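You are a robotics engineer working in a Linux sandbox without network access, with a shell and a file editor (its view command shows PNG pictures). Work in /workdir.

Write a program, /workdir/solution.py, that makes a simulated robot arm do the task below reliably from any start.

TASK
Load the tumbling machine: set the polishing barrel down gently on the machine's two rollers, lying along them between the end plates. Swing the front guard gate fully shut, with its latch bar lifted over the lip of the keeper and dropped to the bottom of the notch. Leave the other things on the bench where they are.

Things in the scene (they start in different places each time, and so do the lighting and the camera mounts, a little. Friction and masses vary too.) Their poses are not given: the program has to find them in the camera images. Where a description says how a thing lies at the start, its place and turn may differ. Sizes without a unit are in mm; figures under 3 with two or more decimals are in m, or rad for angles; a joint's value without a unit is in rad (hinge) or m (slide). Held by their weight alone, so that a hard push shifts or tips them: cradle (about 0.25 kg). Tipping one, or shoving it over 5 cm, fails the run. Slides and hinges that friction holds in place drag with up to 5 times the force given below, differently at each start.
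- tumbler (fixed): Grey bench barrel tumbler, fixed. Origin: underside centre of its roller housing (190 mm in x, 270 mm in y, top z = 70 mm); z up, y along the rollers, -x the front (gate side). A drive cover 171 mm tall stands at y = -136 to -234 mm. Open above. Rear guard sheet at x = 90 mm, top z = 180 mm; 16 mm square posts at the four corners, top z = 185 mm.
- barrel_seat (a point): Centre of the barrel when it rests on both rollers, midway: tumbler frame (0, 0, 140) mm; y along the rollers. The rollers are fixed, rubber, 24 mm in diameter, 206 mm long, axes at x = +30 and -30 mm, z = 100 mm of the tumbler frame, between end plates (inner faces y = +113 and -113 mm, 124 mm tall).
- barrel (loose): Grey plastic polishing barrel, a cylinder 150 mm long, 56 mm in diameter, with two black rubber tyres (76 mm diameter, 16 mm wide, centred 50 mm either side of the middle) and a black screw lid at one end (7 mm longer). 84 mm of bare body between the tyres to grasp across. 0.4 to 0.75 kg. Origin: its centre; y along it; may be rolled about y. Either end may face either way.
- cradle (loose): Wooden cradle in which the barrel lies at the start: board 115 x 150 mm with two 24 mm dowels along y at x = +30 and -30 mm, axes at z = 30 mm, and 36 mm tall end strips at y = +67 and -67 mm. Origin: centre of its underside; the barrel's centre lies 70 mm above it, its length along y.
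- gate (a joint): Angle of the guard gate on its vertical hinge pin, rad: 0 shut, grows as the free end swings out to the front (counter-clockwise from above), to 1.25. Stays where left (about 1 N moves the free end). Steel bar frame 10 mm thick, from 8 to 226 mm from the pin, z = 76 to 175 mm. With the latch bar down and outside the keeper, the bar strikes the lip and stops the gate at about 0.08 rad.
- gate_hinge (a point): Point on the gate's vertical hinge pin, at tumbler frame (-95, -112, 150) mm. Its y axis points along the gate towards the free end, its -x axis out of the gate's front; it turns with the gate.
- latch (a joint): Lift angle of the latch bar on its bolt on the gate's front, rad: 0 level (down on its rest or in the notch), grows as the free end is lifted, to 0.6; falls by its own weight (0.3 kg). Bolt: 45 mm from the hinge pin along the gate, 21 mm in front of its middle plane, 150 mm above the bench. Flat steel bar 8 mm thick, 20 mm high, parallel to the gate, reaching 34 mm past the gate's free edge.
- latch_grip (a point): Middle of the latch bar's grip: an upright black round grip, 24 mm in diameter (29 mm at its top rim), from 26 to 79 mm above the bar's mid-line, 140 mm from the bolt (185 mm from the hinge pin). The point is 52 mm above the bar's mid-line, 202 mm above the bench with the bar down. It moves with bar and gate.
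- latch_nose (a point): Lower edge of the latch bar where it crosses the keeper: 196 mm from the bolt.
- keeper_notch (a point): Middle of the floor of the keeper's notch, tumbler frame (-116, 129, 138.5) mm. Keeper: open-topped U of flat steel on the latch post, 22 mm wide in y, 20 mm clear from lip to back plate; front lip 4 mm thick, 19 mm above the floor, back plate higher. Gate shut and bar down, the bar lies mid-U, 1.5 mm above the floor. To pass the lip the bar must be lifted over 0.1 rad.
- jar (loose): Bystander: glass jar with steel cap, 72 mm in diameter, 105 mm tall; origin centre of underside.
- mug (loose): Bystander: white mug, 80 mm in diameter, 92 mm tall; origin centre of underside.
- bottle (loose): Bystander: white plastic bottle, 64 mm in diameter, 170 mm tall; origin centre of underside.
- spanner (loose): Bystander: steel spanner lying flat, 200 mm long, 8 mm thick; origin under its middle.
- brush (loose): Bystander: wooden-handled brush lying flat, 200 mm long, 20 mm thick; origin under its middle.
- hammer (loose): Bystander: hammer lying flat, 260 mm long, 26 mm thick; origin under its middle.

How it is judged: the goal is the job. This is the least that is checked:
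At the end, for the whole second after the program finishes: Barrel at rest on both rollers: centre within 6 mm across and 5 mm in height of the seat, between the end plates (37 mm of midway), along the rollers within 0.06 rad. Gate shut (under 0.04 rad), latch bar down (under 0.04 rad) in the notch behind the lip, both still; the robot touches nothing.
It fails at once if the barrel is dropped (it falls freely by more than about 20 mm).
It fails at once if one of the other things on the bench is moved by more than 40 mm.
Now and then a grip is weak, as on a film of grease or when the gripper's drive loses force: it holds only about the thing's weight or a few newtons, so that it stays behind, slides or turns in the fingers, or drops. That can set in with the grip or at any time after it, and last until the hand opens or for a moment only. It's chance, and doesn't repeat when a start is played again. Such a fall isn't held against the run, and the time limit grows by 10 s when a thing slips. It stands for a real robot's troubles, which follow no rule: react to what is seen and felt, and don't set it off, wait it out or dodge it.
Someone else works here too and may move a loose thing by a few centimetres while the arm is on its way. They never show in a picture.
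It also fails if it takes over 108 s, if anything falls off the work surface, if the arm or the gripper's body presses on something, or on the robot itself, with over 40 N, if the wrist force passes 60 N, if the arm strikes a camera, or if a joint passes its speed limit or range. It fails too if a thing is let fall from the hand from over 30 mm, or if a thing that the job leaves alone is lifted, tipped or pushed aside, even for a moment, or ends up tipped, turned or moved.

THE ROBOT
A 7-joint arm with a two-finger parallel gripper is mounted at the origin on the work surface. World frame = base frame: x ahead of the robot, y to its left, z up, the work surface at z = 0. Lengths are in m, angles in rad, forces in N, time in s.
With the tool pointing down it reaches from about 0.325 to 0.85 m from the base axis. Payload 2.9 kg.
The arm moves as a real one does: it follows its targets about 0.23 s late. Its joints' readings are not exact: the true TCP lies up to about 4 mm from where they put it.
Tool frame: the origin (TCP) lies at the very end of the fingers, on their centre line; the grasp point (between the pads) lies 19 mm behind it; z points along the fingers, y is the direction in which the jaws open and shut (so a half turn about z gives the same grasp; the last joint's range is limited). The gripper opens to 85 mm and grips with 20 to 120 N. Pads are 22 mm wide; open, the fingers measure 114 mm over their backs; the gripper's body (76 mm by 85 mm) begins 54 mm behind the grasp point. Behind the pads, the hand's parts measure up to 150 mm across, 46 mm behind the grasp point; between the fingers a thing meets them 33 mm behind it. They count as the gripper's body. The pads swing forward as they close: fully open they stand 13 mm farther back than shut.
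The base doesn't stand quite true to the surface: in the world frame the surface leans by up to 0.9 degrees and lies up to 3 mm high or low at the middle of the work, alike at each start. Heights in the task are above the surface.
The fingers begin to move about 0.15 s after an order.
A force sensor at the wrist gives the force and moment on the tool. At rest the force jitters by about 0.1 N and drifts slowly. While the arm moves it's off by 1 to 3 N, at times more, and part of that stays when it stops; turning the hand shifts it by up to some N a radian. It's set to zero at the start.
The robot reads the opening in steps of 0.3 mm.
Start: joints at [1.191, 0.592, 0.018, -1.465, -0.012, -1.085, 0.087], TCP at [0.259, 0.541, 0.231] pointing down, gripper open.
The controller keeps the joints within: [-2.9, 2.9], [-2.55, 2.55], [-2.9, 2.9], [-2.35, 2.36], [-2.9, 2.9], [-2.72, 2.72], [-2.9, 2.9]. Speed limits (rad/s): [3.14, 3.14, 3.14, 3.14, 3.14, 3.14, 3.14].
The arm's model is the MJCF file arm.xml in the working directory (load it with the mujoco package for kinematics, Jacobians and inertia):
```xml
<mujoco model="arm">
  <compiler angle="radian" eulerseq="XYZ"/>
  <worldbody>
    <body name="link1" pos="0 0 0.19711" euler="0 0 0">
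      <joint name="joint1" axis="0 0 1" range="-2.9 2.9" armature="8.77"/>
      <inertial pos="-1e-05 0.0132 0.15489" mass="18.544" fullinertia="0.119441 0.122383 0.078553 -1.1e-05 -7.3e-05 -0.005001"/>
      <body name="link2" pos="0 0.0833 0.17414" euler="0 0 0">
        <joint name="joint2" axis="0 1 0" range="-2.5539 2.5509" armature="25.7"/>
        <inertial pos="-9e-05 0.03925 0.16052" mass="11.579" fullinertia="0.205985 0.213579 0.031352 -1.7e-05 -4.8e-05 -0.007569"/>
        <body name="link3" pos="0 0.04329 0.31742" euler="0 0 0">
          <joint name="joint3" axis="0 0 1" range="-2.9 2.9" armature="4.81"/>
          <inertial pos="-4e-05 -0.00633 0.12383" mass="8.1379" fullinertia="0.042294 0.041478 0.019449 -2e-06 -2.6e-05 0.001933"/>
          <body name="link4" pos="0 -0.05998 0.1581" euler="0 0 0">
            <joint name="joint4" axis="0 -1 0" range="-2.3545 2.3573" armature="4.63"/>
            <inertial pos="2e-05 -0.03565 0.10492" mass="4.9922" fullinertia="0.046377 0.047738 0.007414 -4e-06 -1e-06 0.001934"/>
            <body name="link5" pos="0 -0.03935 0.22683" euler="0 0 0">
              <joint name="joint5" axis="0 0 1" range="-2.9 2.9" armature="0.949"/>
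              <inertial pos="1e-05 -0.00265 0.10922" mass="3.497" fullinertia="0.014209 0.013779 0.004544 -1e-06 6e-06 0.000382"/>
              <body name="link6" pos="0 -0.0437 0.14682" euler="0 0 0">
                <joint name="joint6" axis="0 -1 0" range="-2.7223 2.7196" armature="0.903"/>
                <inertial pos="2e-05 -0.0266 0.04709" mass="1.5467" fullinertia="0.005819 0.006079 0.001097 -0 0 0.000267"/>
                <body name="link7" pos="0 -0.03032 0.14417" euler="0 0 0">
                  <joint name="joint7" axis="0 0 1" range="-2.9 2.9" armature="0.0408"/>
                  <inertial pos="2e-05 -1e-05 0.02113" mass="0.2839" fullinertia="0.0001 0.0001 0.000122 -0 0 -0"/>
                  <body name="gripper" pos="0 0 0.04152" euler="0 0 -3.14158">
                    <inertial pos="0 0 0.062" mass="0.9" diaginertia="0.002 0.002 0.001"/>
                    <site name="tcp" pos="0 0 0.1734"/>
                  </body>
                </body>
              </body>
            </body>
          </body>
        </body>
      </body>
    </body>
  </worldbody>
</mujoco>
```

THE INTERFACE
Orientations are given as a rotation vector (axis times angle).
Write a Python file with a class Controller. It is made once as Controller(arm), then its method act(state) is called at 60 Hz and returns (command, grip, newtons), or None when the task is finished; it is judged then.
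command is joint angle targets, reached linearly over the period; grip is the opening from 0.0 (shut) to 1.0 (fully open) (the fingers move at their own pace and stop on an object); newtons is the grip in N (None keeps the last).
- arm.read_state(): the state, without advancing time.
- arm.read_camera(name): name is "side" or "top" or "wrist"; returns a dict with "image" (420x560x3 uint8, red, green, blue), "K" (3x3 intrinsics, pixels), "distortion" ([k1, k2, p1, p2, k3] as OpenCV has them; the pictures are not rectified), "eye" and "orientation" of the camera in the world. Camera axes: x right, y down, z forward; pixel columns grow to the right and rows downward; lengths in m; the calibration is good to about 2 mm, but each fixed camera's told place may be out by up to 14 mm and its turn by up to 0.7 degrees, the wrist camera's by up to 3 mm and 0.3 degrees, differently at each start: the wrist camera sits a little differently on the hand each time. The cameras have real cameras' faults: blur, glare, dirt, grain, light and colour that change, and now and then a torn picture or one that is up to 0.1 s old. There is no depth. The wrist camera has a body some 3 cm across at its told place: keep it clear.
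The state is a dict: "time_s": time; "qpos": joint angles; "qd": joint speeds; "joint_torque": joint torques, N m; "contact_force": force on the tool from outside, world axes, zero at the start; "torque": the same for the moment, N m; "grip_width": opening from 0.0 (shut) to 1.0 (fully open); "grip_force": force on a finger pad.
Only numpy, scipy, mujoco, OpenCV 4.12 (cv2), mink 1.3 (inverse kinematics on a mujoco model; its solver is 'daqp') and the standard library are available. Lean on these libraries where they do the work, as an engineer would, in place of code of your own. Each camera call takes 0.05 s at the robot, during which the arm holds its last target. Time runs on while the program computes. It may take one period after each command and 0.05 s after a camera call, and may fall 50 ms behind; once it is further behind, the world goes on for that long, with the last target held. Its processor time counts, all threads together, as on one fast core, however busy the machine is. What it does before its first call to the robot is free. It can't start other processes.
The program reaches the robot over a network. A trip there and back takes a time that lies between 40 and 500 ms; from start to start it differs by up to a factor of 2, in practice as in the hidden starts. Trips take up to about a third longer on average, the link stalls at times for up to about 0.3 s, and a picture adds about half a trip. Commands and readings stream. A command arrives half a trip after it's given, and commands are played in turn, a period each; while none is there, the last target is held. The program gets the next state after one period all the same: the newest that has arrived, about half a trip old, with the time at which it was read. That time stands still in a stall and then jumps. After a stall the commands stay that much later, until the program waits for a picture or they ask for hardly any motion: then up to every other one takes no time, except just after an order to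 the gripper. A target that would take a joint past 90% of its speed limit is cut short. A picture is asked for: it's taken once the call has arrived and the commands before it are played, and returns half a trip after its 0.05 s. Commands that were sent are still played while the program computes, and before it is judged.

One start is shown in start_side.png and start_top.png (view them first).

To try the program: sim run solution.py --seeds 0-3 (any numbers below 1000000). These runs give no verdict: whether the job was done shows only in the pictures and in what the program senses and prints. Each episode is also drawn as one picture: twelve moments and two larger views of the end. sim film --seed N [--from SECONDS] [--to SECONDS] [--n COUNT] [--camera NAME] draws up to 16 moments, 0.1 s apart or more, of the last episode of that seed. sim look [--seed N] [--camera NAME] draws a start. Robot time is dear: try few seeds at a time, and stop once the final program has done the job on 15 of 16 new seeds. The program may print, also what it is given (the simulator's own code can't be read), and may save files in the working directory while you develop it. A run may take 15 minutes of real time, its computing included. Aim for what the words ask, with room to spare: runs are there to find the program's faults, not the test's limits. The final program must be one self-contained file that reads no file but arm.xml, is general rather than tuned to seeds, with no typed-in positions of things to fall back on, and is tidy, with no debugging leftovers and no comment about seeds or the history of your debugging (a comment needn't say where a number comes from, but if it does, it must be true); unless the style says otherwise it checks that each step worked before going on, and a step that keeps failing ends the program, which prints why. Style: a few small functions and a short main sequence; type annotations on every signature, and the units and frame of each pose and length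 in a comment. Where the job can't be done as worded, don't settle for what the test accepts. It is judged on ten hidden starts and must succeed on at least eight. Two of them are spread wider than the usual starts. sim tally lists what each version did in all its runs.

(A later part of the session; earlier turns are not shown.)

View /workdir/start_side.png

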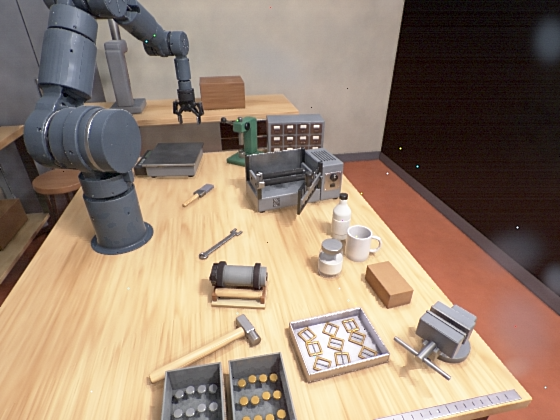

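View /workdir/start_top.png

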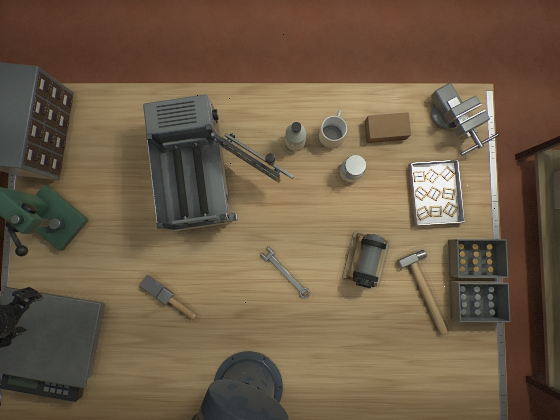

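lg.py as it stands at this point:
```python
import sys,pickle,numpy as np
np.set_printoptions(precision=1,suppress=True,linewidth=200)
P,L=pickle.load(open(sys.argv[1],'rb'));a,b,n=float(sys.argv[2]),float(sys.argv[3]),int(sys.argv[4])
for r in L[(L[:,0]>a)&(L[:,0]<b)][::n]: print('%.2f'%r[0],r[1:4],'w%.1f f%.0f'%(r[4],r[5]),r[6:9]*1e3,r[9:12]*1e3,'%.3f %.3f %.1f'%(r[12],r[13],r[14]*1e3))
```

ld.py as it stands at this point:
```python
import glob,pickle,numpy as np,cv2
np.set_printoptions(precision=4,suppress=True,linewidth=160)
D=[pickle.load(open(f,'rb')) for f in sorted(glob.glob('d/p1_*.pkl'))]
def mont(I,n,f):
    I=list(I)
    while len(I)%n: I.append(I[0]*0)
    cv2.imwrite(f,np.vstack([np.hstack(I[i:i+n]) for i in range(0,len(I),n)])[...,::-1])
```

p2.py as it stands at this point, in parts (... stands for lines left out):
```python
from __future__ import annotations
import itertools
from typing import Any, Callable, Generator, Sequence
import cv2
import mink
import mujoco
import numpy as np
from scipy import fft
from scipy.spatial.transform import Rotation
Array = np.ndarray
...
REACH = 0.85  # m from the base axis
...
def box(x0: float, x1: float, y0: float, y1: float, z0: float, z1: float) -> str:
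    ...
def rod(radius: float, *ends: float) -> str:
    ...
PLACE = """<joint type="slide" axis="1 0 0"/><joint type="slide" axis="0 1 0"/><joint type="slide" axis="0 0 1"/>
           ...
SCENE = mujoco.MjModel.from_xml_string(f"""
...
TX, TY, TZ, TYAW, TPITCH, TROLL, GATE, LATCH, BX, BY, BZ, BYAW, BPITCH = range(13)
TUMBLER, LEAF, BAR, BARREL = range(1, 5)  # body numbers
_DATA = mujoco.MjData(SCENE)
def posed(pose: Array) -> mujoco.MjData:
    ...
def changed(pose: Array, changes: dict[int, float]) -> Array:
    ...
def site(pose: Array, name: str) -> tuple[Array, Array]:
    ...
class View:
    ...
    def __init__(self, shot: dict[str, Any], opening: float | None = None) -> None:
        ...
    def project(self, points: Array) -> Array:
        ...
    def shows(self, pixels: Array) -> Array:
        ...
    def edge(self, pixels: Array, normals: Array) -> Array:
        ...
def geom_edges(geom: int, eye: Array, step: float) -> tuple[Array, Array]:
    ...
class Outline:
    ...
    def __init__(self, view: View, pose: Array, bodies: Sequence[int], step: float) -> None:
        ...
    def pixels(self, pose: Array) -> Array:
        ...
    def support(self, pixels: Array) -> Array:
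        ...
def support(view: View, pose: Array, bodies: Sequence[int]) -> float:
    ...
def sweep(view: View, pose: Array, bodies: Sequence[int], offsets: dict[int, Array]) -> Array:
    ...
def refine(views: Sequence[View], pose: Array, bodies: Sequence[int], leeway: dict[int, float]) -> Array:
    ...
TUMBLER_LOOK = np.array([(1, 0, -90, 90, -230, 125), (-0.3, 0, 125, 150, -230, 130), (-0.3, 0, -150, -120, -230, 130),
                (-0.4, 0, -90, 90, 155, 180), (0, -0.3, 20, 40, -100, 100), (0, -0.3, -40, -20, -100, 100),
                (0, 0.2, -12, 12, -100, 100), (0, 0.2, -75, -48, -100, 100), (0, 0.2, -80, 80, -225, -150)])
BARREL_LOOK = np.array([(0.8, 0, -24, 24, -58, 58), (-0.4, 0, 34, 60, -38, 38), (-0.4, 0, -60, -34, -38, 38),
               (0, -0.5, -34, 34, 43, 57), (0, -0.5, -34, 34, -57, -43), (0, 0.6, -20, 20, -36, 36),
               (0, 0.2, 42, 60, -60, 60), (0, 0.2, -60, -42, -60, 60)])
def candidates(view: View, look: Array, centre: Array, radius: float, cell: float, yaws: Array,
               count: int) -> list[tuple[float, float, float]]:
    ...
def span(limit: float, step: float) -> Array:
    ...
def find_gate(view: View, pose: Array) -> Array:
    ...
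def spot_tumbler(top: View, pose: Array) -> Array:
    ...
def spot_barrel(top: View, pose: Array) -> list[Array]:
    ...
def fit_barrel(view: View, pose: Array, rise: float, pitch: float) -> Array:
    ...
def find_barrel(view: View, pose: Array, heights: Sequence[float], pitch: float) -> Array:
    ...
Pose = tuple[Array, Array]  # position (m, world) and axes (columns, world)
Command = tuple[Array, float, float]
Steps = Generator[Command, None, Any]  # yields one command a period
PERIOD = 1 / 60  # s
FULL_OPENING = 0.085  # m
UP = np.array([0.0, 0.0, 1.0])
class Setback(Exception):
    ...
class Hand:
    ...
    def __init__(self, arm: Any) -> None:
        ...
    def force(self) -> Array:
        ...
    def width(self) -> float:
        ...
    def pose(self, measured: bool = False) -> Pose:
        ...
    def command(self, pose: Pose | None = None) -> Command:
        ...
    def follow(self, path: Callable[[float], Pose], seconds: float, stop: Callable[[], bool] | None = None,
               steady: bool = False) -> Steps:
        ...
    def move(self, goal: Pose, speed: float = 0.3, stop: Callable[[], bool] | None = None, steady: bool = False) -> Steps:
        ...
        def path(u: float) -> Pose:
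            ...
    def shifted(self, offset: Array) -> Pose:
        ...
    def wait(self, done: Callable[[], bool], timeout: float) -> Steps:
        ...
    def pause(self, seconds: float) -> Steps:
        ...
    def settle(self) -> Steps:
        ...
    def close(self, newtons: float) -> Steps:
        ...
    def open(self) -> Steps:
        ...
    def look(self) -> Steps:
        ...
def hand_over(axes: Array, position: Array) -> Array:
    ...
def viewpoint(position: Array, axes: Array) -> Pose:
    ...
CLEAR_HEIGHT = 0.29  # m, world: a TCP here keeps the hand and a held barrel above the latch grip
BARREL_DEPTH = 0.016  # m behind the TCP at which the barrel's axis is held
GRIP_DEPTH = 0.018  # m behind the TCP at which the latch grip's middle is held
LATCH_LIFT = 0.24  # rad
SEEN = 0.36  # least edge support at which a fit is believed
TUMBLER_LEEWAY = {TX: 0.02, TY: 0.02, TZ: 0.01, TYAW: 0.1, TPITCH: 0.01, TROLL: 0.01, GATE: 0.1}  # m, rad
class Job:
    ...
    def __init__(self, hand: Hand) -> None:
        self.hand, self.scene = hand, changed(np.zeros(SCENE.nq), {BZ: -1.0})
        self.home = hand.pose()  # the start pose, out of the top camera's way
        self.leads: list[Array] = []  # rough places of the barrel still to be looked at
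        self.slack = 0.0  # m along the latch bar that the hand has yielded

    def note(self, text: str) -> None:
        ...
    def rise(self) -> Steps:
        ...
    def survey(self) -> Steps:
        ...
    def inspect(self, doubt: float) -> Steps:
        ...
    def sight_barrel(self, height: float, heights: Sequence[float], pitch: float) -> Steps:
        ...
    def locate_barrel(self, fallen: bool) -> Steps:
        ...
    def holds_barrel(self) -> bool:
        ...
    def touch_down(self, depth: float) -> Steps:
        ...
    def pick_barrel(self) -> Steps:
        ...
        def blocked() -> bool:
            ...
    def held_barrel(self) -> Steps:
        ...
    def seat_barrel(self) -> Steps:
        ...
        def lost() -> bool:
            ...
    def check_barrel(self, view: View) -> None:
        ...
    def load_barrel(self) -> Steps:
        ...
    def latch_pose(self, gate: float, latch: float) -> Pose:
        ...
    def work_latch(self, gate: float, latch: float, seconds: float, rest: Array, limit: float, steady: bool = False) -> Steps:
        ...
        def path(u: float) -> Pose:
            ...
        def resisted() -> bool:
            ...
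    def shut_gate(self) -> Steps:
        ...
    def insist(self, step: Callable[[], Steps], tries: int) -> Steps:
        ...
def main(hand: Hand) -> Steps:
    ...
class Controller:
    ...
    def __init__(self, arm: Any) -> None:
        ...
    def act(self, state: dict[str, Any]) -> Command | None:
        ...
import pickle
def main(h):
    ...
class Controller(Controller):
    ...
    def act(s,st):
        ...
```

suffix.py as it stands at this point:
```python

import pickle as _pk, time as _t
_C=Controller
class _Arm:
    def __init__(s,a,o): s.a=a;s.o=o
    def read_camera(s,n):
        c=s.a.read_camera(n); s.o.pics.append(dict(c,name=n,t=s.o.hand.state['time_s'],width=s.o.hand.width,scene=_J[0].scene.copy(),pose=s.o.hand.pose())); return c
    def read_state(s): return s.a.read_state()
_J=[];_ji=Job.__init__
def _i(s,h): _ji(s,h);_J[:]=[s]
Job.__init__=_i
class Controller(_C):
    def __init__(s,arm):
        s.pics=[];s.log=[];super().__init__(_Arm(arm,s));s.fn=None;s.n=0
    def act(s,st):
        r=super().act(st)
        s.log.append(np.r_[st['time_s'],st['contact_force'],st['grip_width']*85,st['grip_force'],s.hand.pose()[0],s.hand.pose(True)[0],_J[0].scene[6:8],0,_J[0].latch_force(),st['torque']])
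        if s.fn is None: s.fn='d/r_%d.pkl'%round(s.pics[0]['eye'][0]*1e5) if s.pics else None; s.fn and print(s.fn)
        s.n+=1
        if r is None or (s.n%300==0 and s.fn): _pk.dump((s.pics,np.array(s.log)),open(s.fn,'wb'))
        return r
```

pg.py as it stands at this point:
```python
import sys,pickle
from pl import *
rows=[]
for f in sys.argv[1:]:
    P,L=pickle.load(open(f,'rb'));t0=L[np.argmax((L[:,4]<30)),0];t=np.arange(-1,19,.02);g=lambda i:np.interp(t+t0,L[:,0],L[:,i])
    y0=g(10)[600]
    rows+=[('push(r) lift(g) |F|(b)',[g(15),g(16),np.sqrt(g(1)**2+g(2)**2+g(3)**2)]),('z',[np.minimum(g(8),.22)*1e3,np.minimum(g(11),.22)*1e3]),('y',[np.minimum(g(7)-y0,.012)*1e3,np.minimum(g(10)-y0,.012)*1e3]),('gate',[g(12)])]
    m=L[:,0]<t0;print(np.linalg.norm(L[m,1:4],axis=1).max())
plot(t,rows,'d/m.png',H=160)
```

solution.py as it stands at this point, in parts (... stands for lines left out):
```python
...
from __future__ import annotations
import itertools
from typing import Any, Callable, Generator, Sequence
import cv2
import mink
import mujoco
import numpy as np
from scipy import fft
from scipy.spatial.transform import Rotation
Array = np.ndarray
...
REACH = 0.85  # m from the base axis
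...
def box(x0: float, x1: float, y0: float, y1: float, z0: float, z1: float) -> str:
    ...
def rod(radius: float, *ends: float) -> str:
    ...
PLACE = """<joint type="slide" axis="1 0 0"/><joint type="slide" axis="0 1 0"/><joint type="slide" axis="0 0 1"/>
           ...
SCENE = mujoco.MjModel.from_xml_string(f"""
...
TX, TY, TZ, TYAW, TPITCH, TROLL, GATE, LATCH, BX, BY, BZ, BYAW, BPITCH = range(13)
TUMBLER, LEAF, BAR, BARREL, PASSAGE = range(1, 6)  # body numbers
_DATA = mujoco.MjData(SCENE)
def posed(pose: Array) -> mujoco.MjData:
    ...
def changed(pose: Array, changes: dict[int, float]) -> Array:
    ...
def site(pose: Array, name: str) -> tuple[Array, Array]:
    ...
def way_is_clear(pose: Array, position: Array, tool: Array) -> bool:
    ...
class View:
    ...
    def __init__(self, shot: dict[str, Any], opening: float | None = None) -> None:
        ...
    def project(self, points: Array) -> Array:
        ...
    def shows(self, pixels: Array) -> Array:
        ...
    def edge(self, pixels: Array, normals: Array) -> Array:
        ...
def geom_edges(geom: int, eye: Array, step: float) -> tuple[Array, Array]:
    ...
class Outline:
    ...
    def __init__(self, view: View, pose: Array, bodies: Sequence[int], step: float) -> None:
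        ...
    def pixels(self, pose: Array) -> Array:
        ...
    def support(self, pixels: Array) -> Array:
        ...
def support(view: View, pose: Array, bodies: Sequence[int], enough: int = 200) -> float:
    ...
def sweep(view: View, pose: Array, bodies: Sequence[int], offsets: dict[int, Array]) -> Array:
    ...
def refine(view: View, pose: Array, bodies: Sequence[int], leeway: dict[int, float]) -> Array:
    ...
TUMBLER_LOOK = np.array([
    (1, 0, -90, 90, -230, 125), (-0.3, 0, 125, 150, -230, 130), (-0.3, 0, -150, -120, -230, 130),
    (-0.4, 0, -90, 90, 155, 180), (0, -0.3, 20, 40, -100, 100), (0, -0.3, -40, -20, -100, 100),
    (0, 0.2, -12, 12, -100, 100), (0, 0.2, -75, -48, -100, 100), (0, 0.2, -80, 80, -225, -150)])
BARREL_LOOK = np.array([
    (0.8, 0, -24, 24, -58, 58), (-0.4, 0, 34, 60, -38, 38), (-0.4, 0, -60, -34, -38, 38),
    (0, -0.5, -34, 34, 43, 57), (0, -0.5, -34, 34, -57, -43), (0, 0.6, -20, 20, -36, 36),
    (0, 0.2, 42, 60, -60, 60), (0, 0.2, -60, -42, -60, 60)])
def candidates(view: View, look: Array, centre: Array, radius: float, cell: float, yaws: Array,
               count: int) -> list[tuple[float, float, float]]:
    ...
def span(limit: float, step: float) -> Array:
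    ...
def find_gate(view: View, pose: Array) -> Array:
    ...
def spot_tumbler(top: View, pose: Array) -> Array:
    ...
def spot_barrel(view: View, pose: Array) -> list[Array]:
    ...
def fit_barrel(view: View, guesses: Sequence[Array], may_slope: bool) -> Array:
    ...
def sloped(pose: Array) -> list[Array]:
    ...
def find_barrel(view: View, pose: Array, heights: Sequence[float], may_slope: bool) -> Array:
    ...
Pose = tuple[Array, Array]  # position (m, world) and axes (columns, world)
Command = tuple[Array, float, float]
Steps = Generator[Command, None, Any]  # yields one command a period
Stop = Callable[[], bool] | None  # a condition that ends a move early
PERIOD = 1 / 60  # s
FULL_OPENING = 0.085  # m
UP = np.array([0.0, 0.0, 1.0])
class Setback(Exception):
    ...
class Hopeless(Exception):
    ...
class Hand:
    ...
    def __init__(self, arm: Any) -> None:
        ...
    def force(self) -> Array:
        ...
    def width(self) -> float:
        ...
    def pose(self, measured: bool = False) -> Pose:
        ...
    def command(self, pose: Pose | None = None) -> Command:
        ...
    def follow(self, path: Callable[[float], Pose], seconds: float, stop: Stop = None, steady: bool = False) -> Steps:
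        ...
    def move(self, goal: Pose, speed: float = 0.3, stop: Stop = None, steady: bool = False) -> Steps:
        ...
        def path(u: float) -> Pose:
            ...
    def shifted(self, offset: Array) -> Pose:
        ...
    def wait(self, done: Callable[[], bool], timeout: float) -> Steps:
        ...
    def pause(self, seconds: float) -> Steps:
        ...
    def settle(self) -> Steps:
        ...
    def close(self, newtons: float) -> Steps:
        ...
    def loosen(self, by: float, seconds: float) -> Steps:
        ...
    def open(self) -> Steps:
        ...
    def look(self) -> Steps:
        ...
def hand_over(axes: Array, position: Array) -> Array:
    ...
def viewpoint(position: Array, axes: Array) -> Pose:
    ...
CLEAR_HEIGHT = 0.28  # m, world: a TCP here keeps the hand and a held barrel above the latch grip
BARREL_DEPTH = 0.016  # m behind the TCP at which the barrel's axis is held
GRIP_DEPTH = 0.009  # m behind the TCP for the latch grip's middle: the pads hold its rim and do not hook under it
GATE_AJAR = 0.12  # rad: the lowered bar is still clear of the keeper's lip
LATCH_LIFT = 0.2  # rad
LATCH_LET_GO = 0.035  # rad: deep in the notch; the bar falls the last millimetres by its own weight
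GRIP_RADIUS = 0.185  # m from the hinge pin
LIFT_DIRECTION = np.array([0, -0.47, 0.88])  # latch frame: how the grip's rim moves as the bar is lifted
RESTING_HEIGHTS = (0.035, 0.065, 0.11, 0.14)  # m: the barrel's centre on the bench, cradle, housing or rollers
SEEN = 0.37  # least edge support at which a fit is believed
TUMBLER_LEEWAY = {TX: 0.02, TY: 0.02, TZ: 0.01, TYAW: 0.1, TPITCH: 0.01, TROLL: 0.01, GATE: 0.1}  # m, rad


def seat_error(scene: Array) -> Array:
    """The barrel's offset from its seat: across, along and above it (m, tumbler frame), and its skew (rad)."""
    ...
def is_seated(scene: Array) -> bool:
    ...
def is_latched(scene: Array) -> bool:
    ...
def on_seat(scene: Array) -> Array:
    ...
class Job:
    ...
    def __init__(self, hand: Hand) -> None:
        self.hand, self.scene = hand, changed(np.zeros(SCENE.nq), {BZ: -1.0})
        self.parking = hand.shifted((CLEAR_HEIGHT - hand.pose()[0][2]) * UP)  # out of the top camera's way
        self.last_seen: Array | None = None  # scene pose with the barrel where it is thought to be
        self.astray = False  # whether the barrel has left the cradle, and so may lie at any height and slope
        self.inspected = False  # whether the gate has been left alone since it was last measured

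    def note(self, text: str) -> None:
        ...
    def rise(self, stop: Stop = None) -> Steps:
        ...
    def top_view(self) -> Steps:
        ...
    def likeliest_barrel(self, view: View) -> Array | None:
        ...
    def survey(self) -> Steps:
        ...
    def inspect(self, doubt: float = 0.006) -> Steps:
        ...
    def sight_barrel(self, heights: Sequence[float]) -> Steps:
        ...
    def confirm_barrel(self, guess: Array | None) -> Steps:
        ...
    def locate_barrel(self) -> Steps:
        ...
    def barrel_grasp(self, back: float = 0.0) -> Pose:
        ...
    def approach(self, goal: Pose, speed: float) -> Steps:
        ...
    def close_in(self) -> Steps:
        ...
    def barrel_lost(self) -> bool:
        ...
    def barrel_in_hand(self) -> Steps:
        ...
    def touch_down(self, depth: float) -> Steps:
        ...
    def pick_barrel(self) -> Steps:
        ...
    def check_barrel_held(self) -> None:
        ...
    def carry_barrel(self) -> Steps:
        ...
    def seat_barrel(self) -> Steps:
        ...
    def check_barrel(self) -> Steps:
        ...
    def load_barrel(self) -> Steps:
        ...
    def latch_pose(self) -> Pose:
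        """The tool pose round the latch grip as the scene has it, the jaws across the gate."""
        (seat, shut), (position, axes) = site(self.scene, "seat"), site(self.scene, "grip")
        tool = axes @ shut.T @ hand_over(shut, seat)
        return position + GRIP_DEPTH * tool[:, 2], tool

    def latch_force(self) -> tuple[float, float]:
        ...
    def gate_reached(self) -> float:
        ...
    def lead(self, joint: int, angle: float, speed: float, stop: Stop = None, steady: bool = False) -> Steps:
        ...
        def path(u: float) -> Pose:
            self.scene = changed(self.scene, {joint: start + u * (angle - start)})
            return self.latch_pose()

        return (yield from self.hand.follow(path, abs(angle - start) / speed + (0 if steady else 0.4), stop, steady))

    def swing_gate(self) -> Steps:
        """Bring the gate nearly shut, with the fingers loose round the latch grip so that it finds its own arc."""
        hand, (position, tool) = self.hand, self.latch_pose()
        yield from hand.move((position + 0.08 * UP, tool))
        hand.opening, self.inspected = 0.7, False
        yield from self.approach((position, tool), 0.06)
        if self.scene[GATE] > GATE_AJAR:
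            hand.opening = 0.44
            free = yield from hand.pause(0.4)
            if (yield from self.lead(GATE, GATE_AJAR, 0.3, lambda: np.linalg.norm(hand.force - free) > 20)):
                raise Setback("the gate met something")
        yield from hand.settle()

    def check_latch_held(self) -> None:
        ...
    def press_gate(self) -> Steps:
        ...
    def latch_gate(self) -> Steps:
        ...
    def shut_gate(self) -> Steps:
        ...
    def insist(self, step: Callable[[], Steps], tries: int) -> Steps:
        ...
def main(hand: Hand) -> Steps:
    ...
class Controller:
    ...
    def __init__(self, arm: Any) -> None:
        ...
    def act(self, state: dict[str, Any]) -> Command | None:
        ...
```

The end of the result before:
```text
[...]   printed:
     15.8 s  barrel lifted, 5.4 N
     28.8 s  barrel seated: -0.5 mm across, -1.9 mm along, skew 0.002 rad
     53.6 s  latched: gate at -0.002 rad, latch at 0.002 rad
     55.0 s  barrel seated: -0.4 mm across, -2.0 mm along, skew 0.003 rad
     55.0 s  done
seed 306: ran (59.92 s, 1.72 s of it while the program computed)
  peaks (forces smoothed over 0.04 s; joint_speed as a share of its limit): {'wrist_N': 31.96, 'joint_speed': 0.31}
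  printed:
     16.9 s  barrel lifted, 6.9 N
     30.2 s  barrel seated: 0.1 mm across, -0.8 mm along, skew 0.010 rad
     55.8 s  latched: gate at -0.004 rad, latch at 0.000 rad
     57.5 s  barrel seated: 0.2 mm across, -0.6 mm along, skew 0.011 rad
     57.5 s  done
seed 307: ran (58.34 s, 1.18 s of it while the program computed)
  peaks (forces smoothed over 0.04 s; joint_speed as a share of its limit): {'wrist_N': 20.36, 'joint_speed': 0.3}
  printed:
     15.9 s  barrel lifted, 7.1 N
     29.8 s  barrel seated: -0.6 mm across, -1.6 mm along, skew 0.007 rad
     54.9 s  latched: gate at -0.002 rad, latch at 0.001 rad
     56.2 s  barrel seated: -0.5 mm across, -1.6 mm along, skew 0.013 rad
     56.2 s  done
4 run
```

```bash
cd /workdir; sim film --seed 302 --from 15 --to 24 --n 12 --camera wrist; cat solution.py suffix.py > dev.py; sim run dev.py --seeds 302 | tee d/g302.out; python pg.py $(grep -h -o 'd/r_.*pkl' d/g302.out); ls -t pics | head -3
```

View /workdir/d/m.png

```text
picture: /workdir/pics/part_0_302.png
seed 302: ran (60.08 s, 1.7 s of it while the program computed)
  peaks (forces smoothed over 0.04 s; joint_speed as a share of its limit): {'wrist_N': 42.7, 'joint_speed': 0.34}
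  printed:
    d/r_45418.pkl
     15.8 s  barrel lifted, 5.4 N
     29.4 s  barrel seated: -0.6 mm across, -1.5 mm along, skew 0.005 rad
     56.6 s  latched: gate at -0.002 rad, latch at 0.001 rad
     58.0 s  barrel seated: -0.6 mm across, -1.4 mm along, skew 0.012 rad
     58.0 s  done
seed 302 drawn, picture: /workdir/pics/film_63_302.png
1 run
13.32040531169587
film_63_302.png
part_0_302.png
film_62_307.png
```

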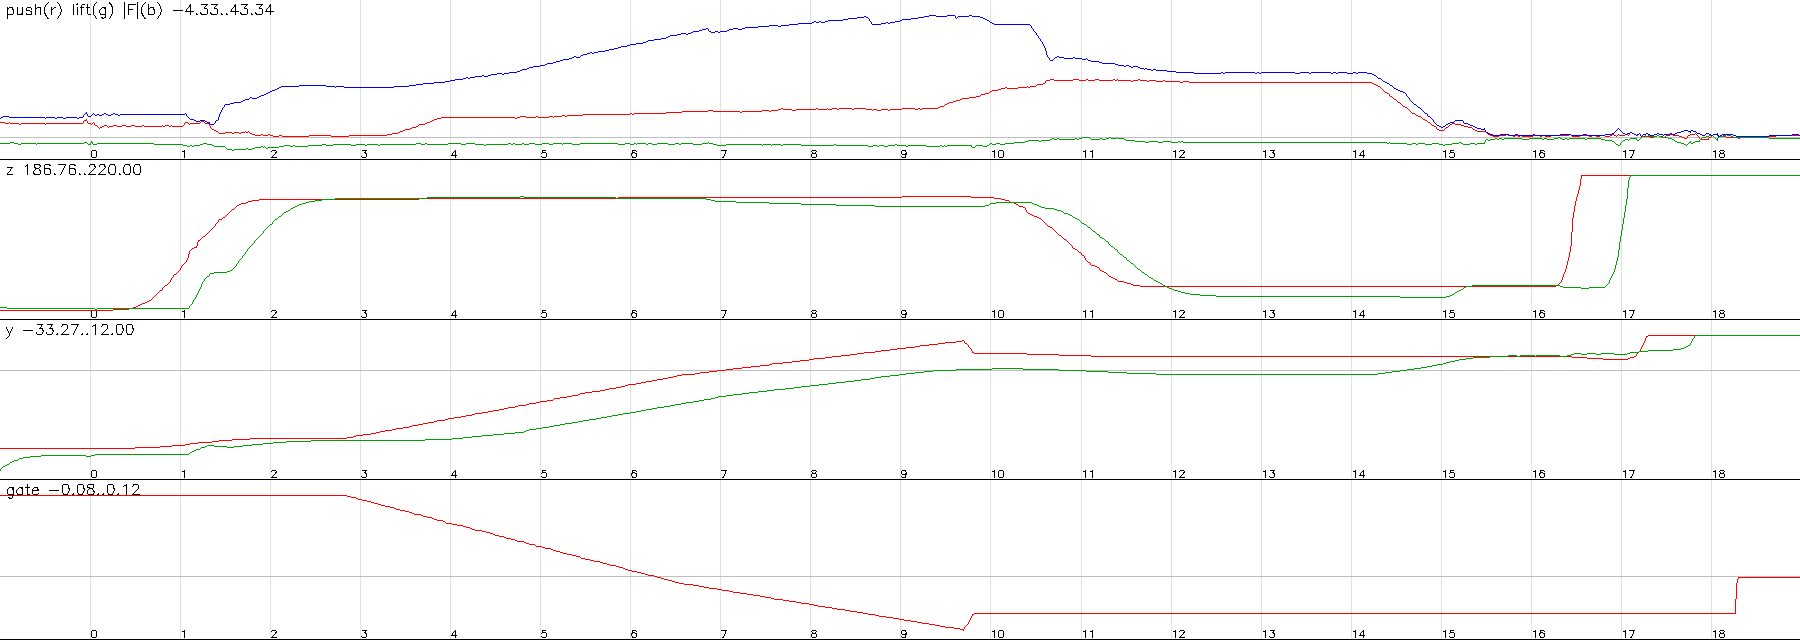

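```bash
cd /workdir; cp solution.py d/v_noyield.py; python - <<'E'
s=open('solution.py').read()
def r(a,b):
    global s
    assert s.count(a)==1,a
    s=s.replace(a,b)
r("RESTING_HEIGHTS = (","RIGID_DIRECTION = np.array([0, 0.88, 0.47])  # latch frame: from the bolt to the rim, along which the grip cannot move\nRESTING_HEIGHTS = (")
r("""since it was last measured
""","""since it was last measured
        self.slack = 0.0  # m that the hand has yielded along RIGID_DIRECTION
""")
r("return position + GRIP_DEPTH * tool[:, 2], tool","return position + GRIP_DEPTH * tool[:, 2] + self.slack * axes @ RIGID_DIRECTION, tool")
r("""start + u * (angle - start)})
""","""start + u * (angle - start)})
            strain = self.hand.force @ site(self.scene, "grip")[1] @ RIGID_DIRECTION
            give = 2e-4 * (strain - np.clip(strain, -8, 8))  # m/s: yield to what exceeds 8 N
            self.slack = float(np.clip(self.slack + give * PERIOD, -0.006, 0.006))
""")
r("""        hand, (position, tool) = self.hand, self.latch_pose()
""","""        self.slack = 0.0
        hand, (position, tool) = self.hand, self.latch_pose()
""")
open('solution.py','w').write(s)
E
sed -i 's/_J\[0\].scene\[6:8\],0,/_J[0].scene[6:8],_J[0].slack,/' suffix.py; sed -i "s/('gate',\[g(12)\])/('slack mm',[g(14)*1e3])/" pg.py
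cat solution.py suffix.py > dev.py; for s in 301 302 306; do sim run dev.py --seeds $s > d/g$s.out & done; wait; cat d/g30[126].out | grep -v -e drawn -e seated;  python pg.py $(grep -h -o 'd/r_.*pkl' d/g30[126].out)
```

View /workdir/d/m.png

```text
seed 301: ran (63.95 s, 1.41 s of it while the program computed)
  peaks (forces smoothed over 0.04 s; joint_speed as a share of its limit): {'wrist_N': 30.9, 'joint_speed': 0.34}
  printed:
    d/r_43647.pkl
     17.1 s  barrel lifted, 5.3 N
     59.8 s  latched: gate at -0.004 rad, latch at 0.002 rad
     61.5 s  done
1 run
seed 302: ran (59.91 s, 1.65 s of it while the program computed)
  peaks (forces smoothed over 0.04 s; joint_speed as a share of its limit): {'wrist_N': 23.21, 'joint_speed': 0.34}
  printed:
    d/r_45418.pkl
     15.8 s  barrel lifted, 5.3 N
     56.4 s  latched: gate at -0.002 rad, latch at 0.000 rad
     57.8 s  done
1 run
seed 306: ran (77.07 s, 1.86 s of it while the program computed)
  peaks (forces smoothed over 0.04 s; joint_speed as a share of its limit): {'wrist_N': 58.17, 'joint_speed': 0.31}
  printed:
    d/r_47233.pkl
     16.9 s  barrel lifted, 7.0 N
     56.1 s  setback: not latched: gate at -0.013 rad, latch at 0.090 rad
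     73.0 s  latched: gate at -0.007 rad, latch at 0.003 rad
     74.6 s  done
1 run
16.353014066335692
16.508523144960765
17.865019468121456
```

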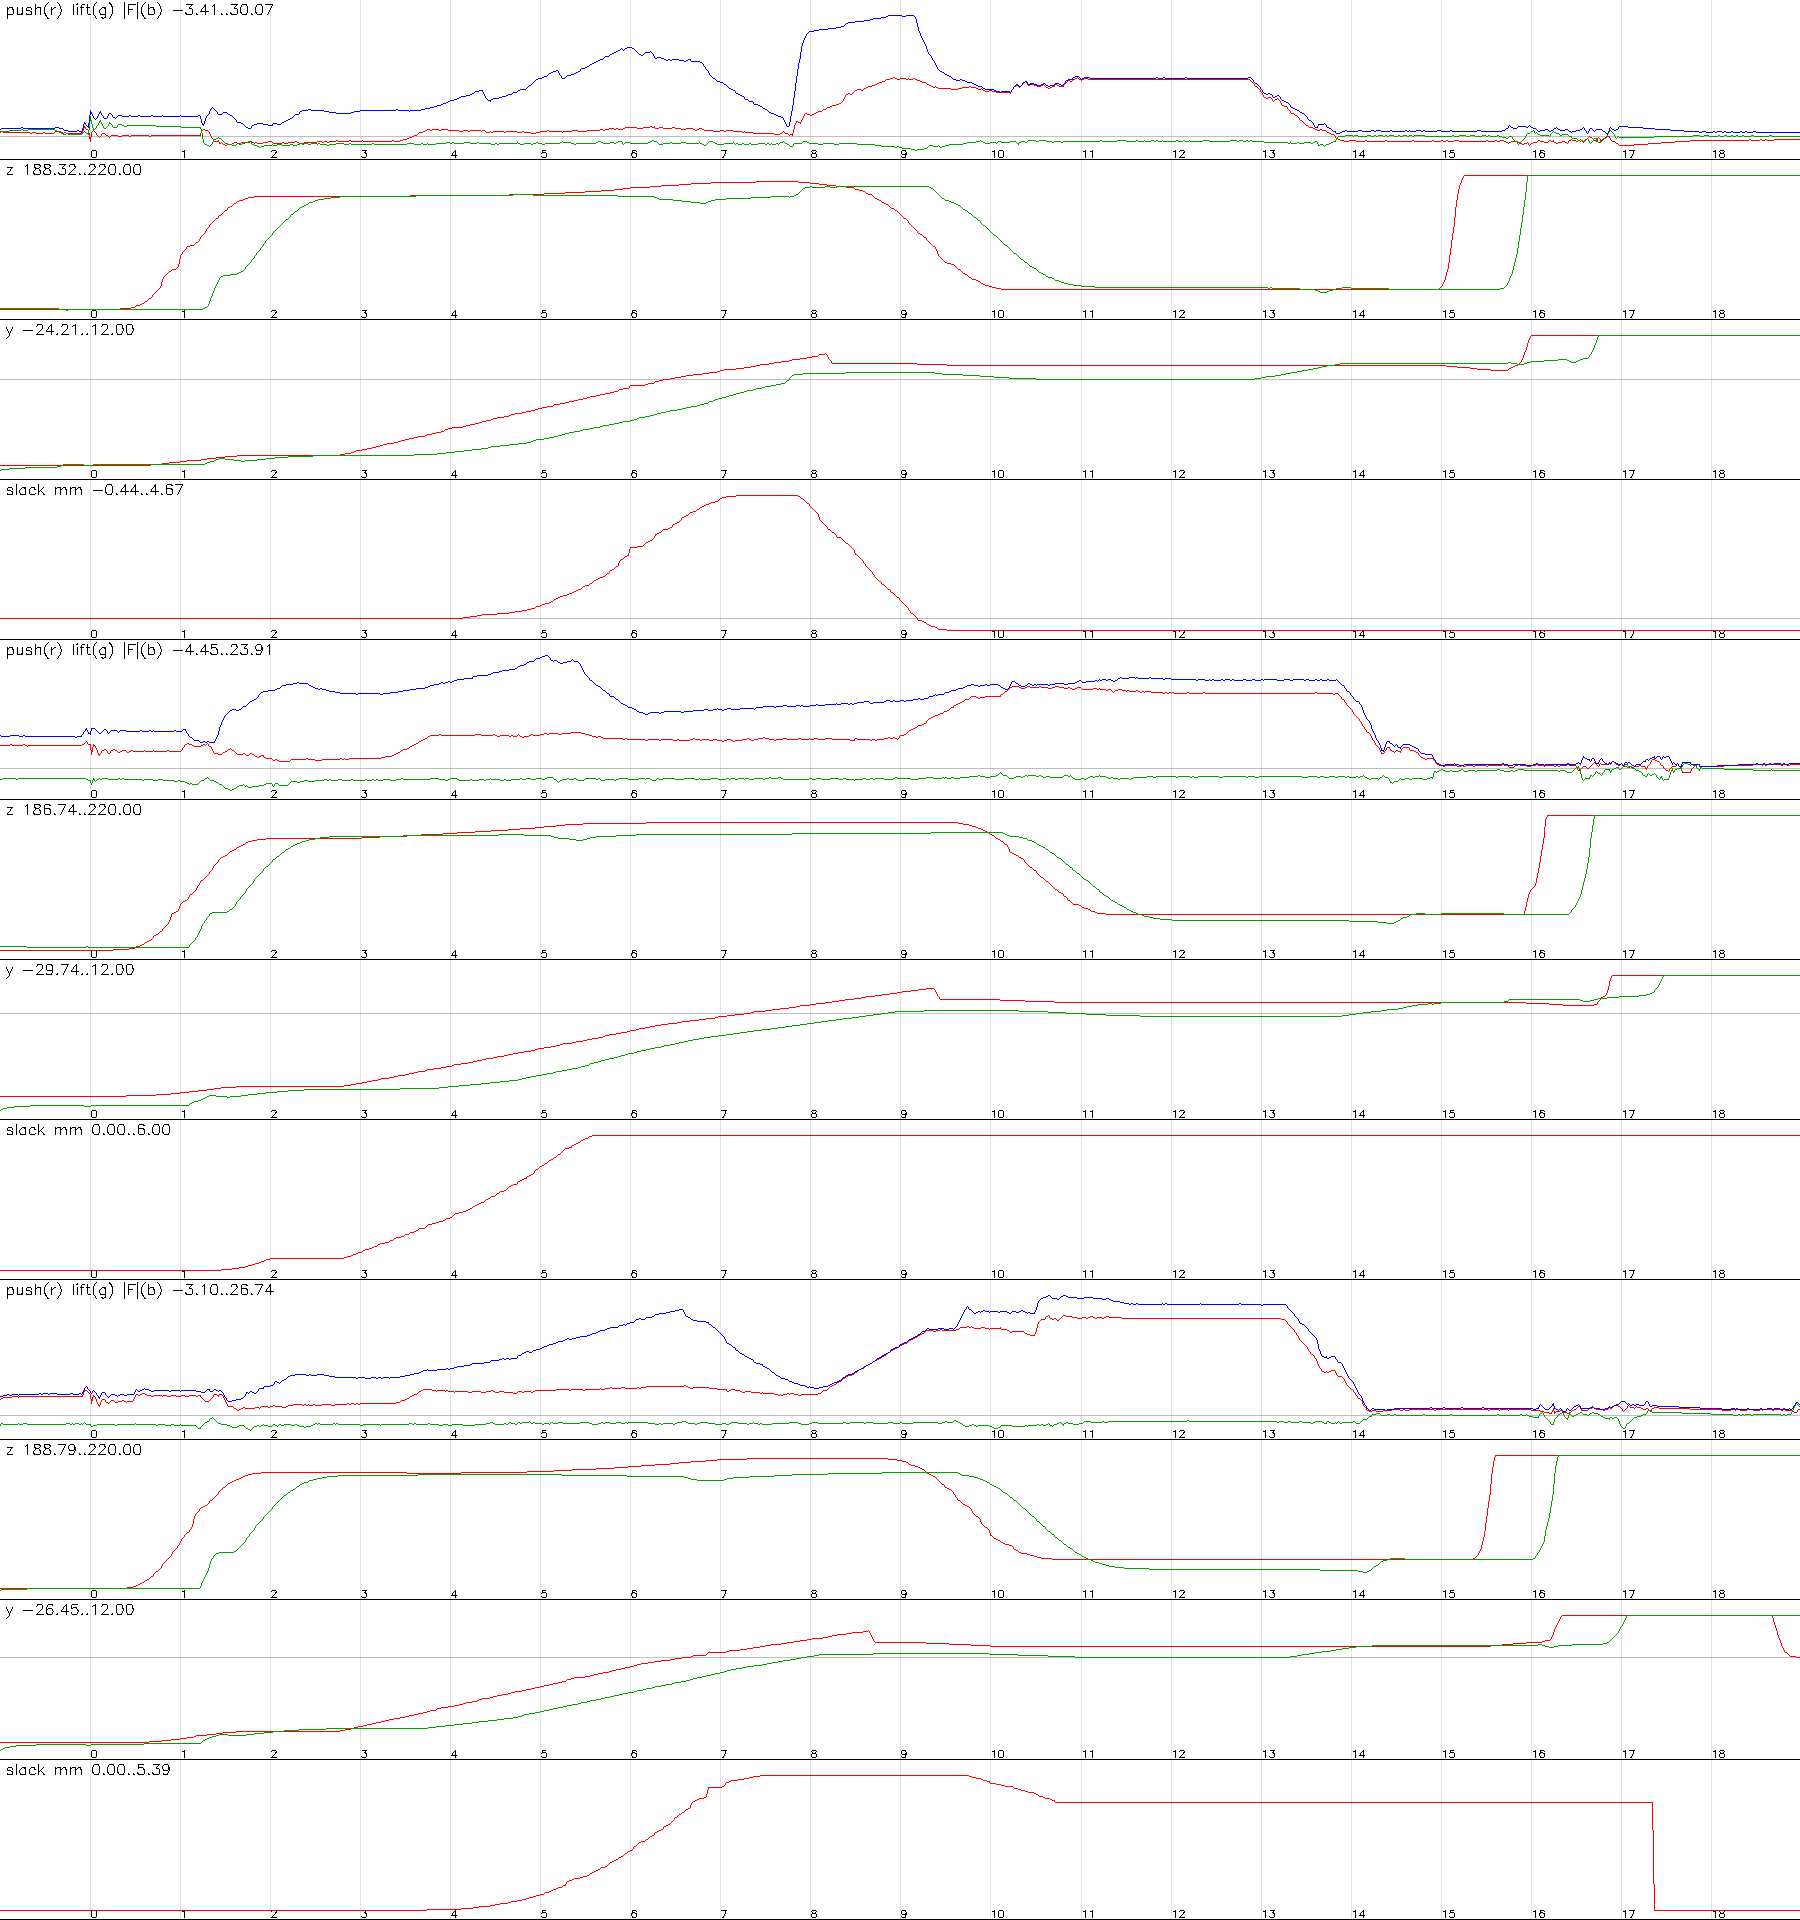

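```bash
cd /workdir; python lg.py d/r_47233.pkl 58 71 20; cat > t14.py <<'E'
from solution import *
import pickle,glob,os
from ld import mont
np.set_printoptions(precision=3,suppress=True,linewidth=160)
def draw(c,v,pose,b,s=3):
    im=c['image'].astype('f4'); im=(255*np.clip(im/np.percentile(im,97),0,1)**.7).astype('u1');im=cv2.resize(im,None,fx=s,fy=s,interpolation=2)
    for p in Outline(v,pose,b,.004).pixels(pose): cv2.circle(im,tuple(int(x) for x in (p+.5)*s),1,(0,255,0),-1)
    return im[:1050,700:1300]
P,L=pickle.load(open('d/r_47233.pkl','rb'));O=[]
for c in P[-3:-1]:
    v=View(c,.085);s0=refine(v,c['scene'],[1],TUMBLER_LEEWAY);g=find_gate(v,s0);print(c['t'],s0[:8],g[GATE])
    for l in (0,.09):
        q=refine(v,changed(g,{LATCH:l}),[1,2,3],TUMBLER_LEEWAY|{LATCH:.02});print('  ',q[:8],[round(support(v,q,b,1),3) for b in ([1],[2],[3],[2,3])]);O.append(draw(c,v,q,[1,2,3]))
mont(O,4,'d/m.png')
E
python t14.py
```

View /workdir/d/m.png

```text
58.01 [ 2.6 -1.  -0.7] w84.9 f0 [517.2  43.5 278.4] [548.2  73.4 328. ] -0.013 0.090 0.0
58.37 [ 1.4 -1.4 -1.1] w80.4 f0 [517.2  43.5 259.3] [518.5  50.7 282.8] -0.013 0.090 0.0
58.67 [ 1.4 -1.2 -0.1] w59.6 f0 [517.2  43.5 230.7] [517.6  44.7 279.7] -0.013 0.090 0.0
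59.03 [ 0.8 -1.3  0.1] w59.6 f0 [517.2  43.5 208.6] [518.5  43.9 267.9] -0.013 0.090 0.0
59.31 [ 1.  -1.3  0.6] w59.6 f0 [517.2  43.5 202.3] [517.3  43.7 241. ] -0.013 0.090 0.0
59.67 [ 0.8 -1.6 -0.2] w59.6 f0 [517.2  43.5 202.3] [517.2  43.6 213.7] -0.013 0.090 0.0
60.03 [ 1.  -1.1 -0.3] w59.6 f0 [517.2  43.5 202.3] [517.4  43.5 203.4] -0.013 0.090 0.0
60.37 [ 1.  -1.  -0.2] w59.6 f0 [517.2  43.5 202.3] [517.4  43.5 202.5] -0.013 0.090 0.0
60.68 [ 1.2 -1.2 -0.1] w59.6 f0 [517.2  43.5 202.3] [517.3  43.4 202.3] -0.013 0.090 0.0
61.04 [ 0.7 -1.3  1.4] w28.0 f24 [517.2  43.5 202.3] [517.4  43.4 202.4] -0.013 0.090 0.0
61.38 [ 0.7 -1.3  1.8] w28.0 f24 [517.3  43.5 202.5] [517.4  43.4 202.4] -0.013 0.092 0.0
61.68 [ 0.7 -1.1  1.8] w28.0 f24 [519.5  43.8 207.5] [517.4  43.4 202.4] -0.013 0.129 0.0
62.03 [-1.   1.1 15.6] w28.0 f25 [523.   44.4 214.7] [517.4  43.  202.1] -0.013 0.184 0.0
62.37 [-0.1  0.2 -2.2] w28.0 f24 [524.1  44.6 216.9] [517.8  42.7 204.1] -0.013 0.200 0.1
62.69 [-2.  -3.3 -0.3] w28.0 f24 [524.1  44.6 216.9] [521.8  43.5 212.5] -0.013 0.200 0.1
63.04 [-2.7 -4.4  0.2] w28.0 f24 [524.1  44.6 216.9] [523.7  44.2 216.2] -0.013 0.200 0.1
63.34 [-2.2 -4.3 -0.5] w28.0 f24 [523.9  45.3 216.9] [524.1  44.4 216.9] -0.018 0.200 0.1
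63.71 [-2.4 -4.7 -0.2] w28.0 f24 [523.5  46.6 216.8] [524.   44.4 216.9] -0.025 0.200 0.1
64.03 [-2.  -6.  -0.4] w28.0 f24 [523.2  47.8 216.8] [524.   44.5 216.9] -0.032 0.200 0.1
64.37 [-1.1 -8.2 -0.6] w28.0 f24 [522.9  49.1 216.8] [524.   44.5 216.8] -0.040 0.200 0.1
64.66 [ -0.8 -10.   -0.9] w28.0 f24 [523.3  47.4 216.8] [524.   44.5 216.8] -0.030 0.200 0.1
65.01 [ -0.1 -12.1  -1.2] w28.0 f24 [522.8  47.3 215.8] [524.   44.6 216.8] -0.030 0.192 0.1
65.36 [  0.4 -13.1  -1.4] w28.0 f24 [520.7  47.  211.8] [524.   44.6 216.8] -0.030 0.161 0.1
65.69 [  0.9 -12.5  -0.7] w28.0 f24 [517.8  46.6 205.5] [523.9  44.6 216.5] -0.030 0.114 0.1
66.03 [ -2.9 -12.1   1.3] w28.0 f24 [515.2  46.2 199.3] [519.6  43.9 209. ] -0.030 0.068 0.1
66.34 [ -1.8 -11.7   0.1] w28.0 f24 [513.8  46.  195.6] [517.3  43.6 203.5] -0.030 0.040 0.1
66.69 [-4.1 -4.4 40.9] w28.0 f27 [513.7  45.9 195.3] [517.5  43.5 201.7] -0.030 0.039 0.1
67.03 [-3.5 -2.1 53. ] w28.0 f28 [513.7  45.9 195.3] [518.3  43.6 200. ] -0.030 0.039 0.1
67.37 [-3.8 -2.1 57.8] w28.0 f29 [513.7  45.9 195.3] [518.5  43.6 199.4] -0.030 0.039 0.1
67.71 [-3.8 -2.1 57.9] w28.0 f29 [513.7  45.9 195.3] [518.5  43.6 199.4] -0.030 0.039 0.1
68.03 [-3.8 -2.2 57.8] w28.0 f29 [513.7  45.9 195.3] [518.5  43.6 199.4] -0.030 0.039 0.1
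68.33 [-3.9 -2.1 57.8] w28.0 f29 [513.7  45.9 195.3] [518.5  43.6 199.4] -0.030 0.039 0.1
68.70 [-3.8 -2.1 57.9] w28.0 f29 [513.7  45.9 195.3] [518.5  43.6 199.4] -0.030 0.039 0.1
69.03 [ 5.6 -6.4 -3.9] w29.6 f3 [513.7  45.9 195.3] [516.7  44.  195.4] -0.030 0.039 0.1
69.37 [ 4.6 -4.8 -0.1] w32.5 f2 [513.7  45.9 195.3] [513.9  44.9 193.2] -0.030 0.039 0.1
69.70 [ 0.9 -2.8 -1. ] w35.8 f1 [513.7  45.9 195.3] [513.2  46.4 194.4] -0.030 0.039 0.1
70.03 [ 0.8 -1.2 -0.1] w39.1 f0 [513.7  45.9 195.3] [513.7  46.4 195.2] -0.030 0.039 0.1
70.35 [ 1.  -1.1 -0.1] w42.3 f0 [513.7  45.9 195.3] [513.7  46.4 195.2] -0.030 0.039 0.1
70.69 [ 1.  -1.1 -0.2] w45.6 f0 [513.7  45.9 195.3] [513.9  45.9 195.3] -0.030 0.039 0.1
56.0917 [ 0.566  0.164 -0.006  1.725  0.01   0.009 -0.035  0.035] -0.005999999999999978
   [ 0.566  0.164 -0.005  1.724  0.01   0.01  -0.005  0.002] [0.572, 0.481, 0.562, 0.511]
   [ 0.567  0.164 -0.005  1.724  0.008  0.012 -0.009  0.088] [0.572, 0.516, 0.544, 0.526]
73.0 [ 0.567  0.164 -0.005  1.724  0.008  0.01  -0.03   0.039] -0.005999999999999978
   [ 0.567  0.164 -0.005  1.724  0.008  0.01  -0.005  0.002] [0.555, 0.485, 0.559, 0.512]
   [ 0.567  0.163 -0.005  1.723  0.006  0.013 -0.011  0.089] [0.556, 0.514, 0.549, 0.527]
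```

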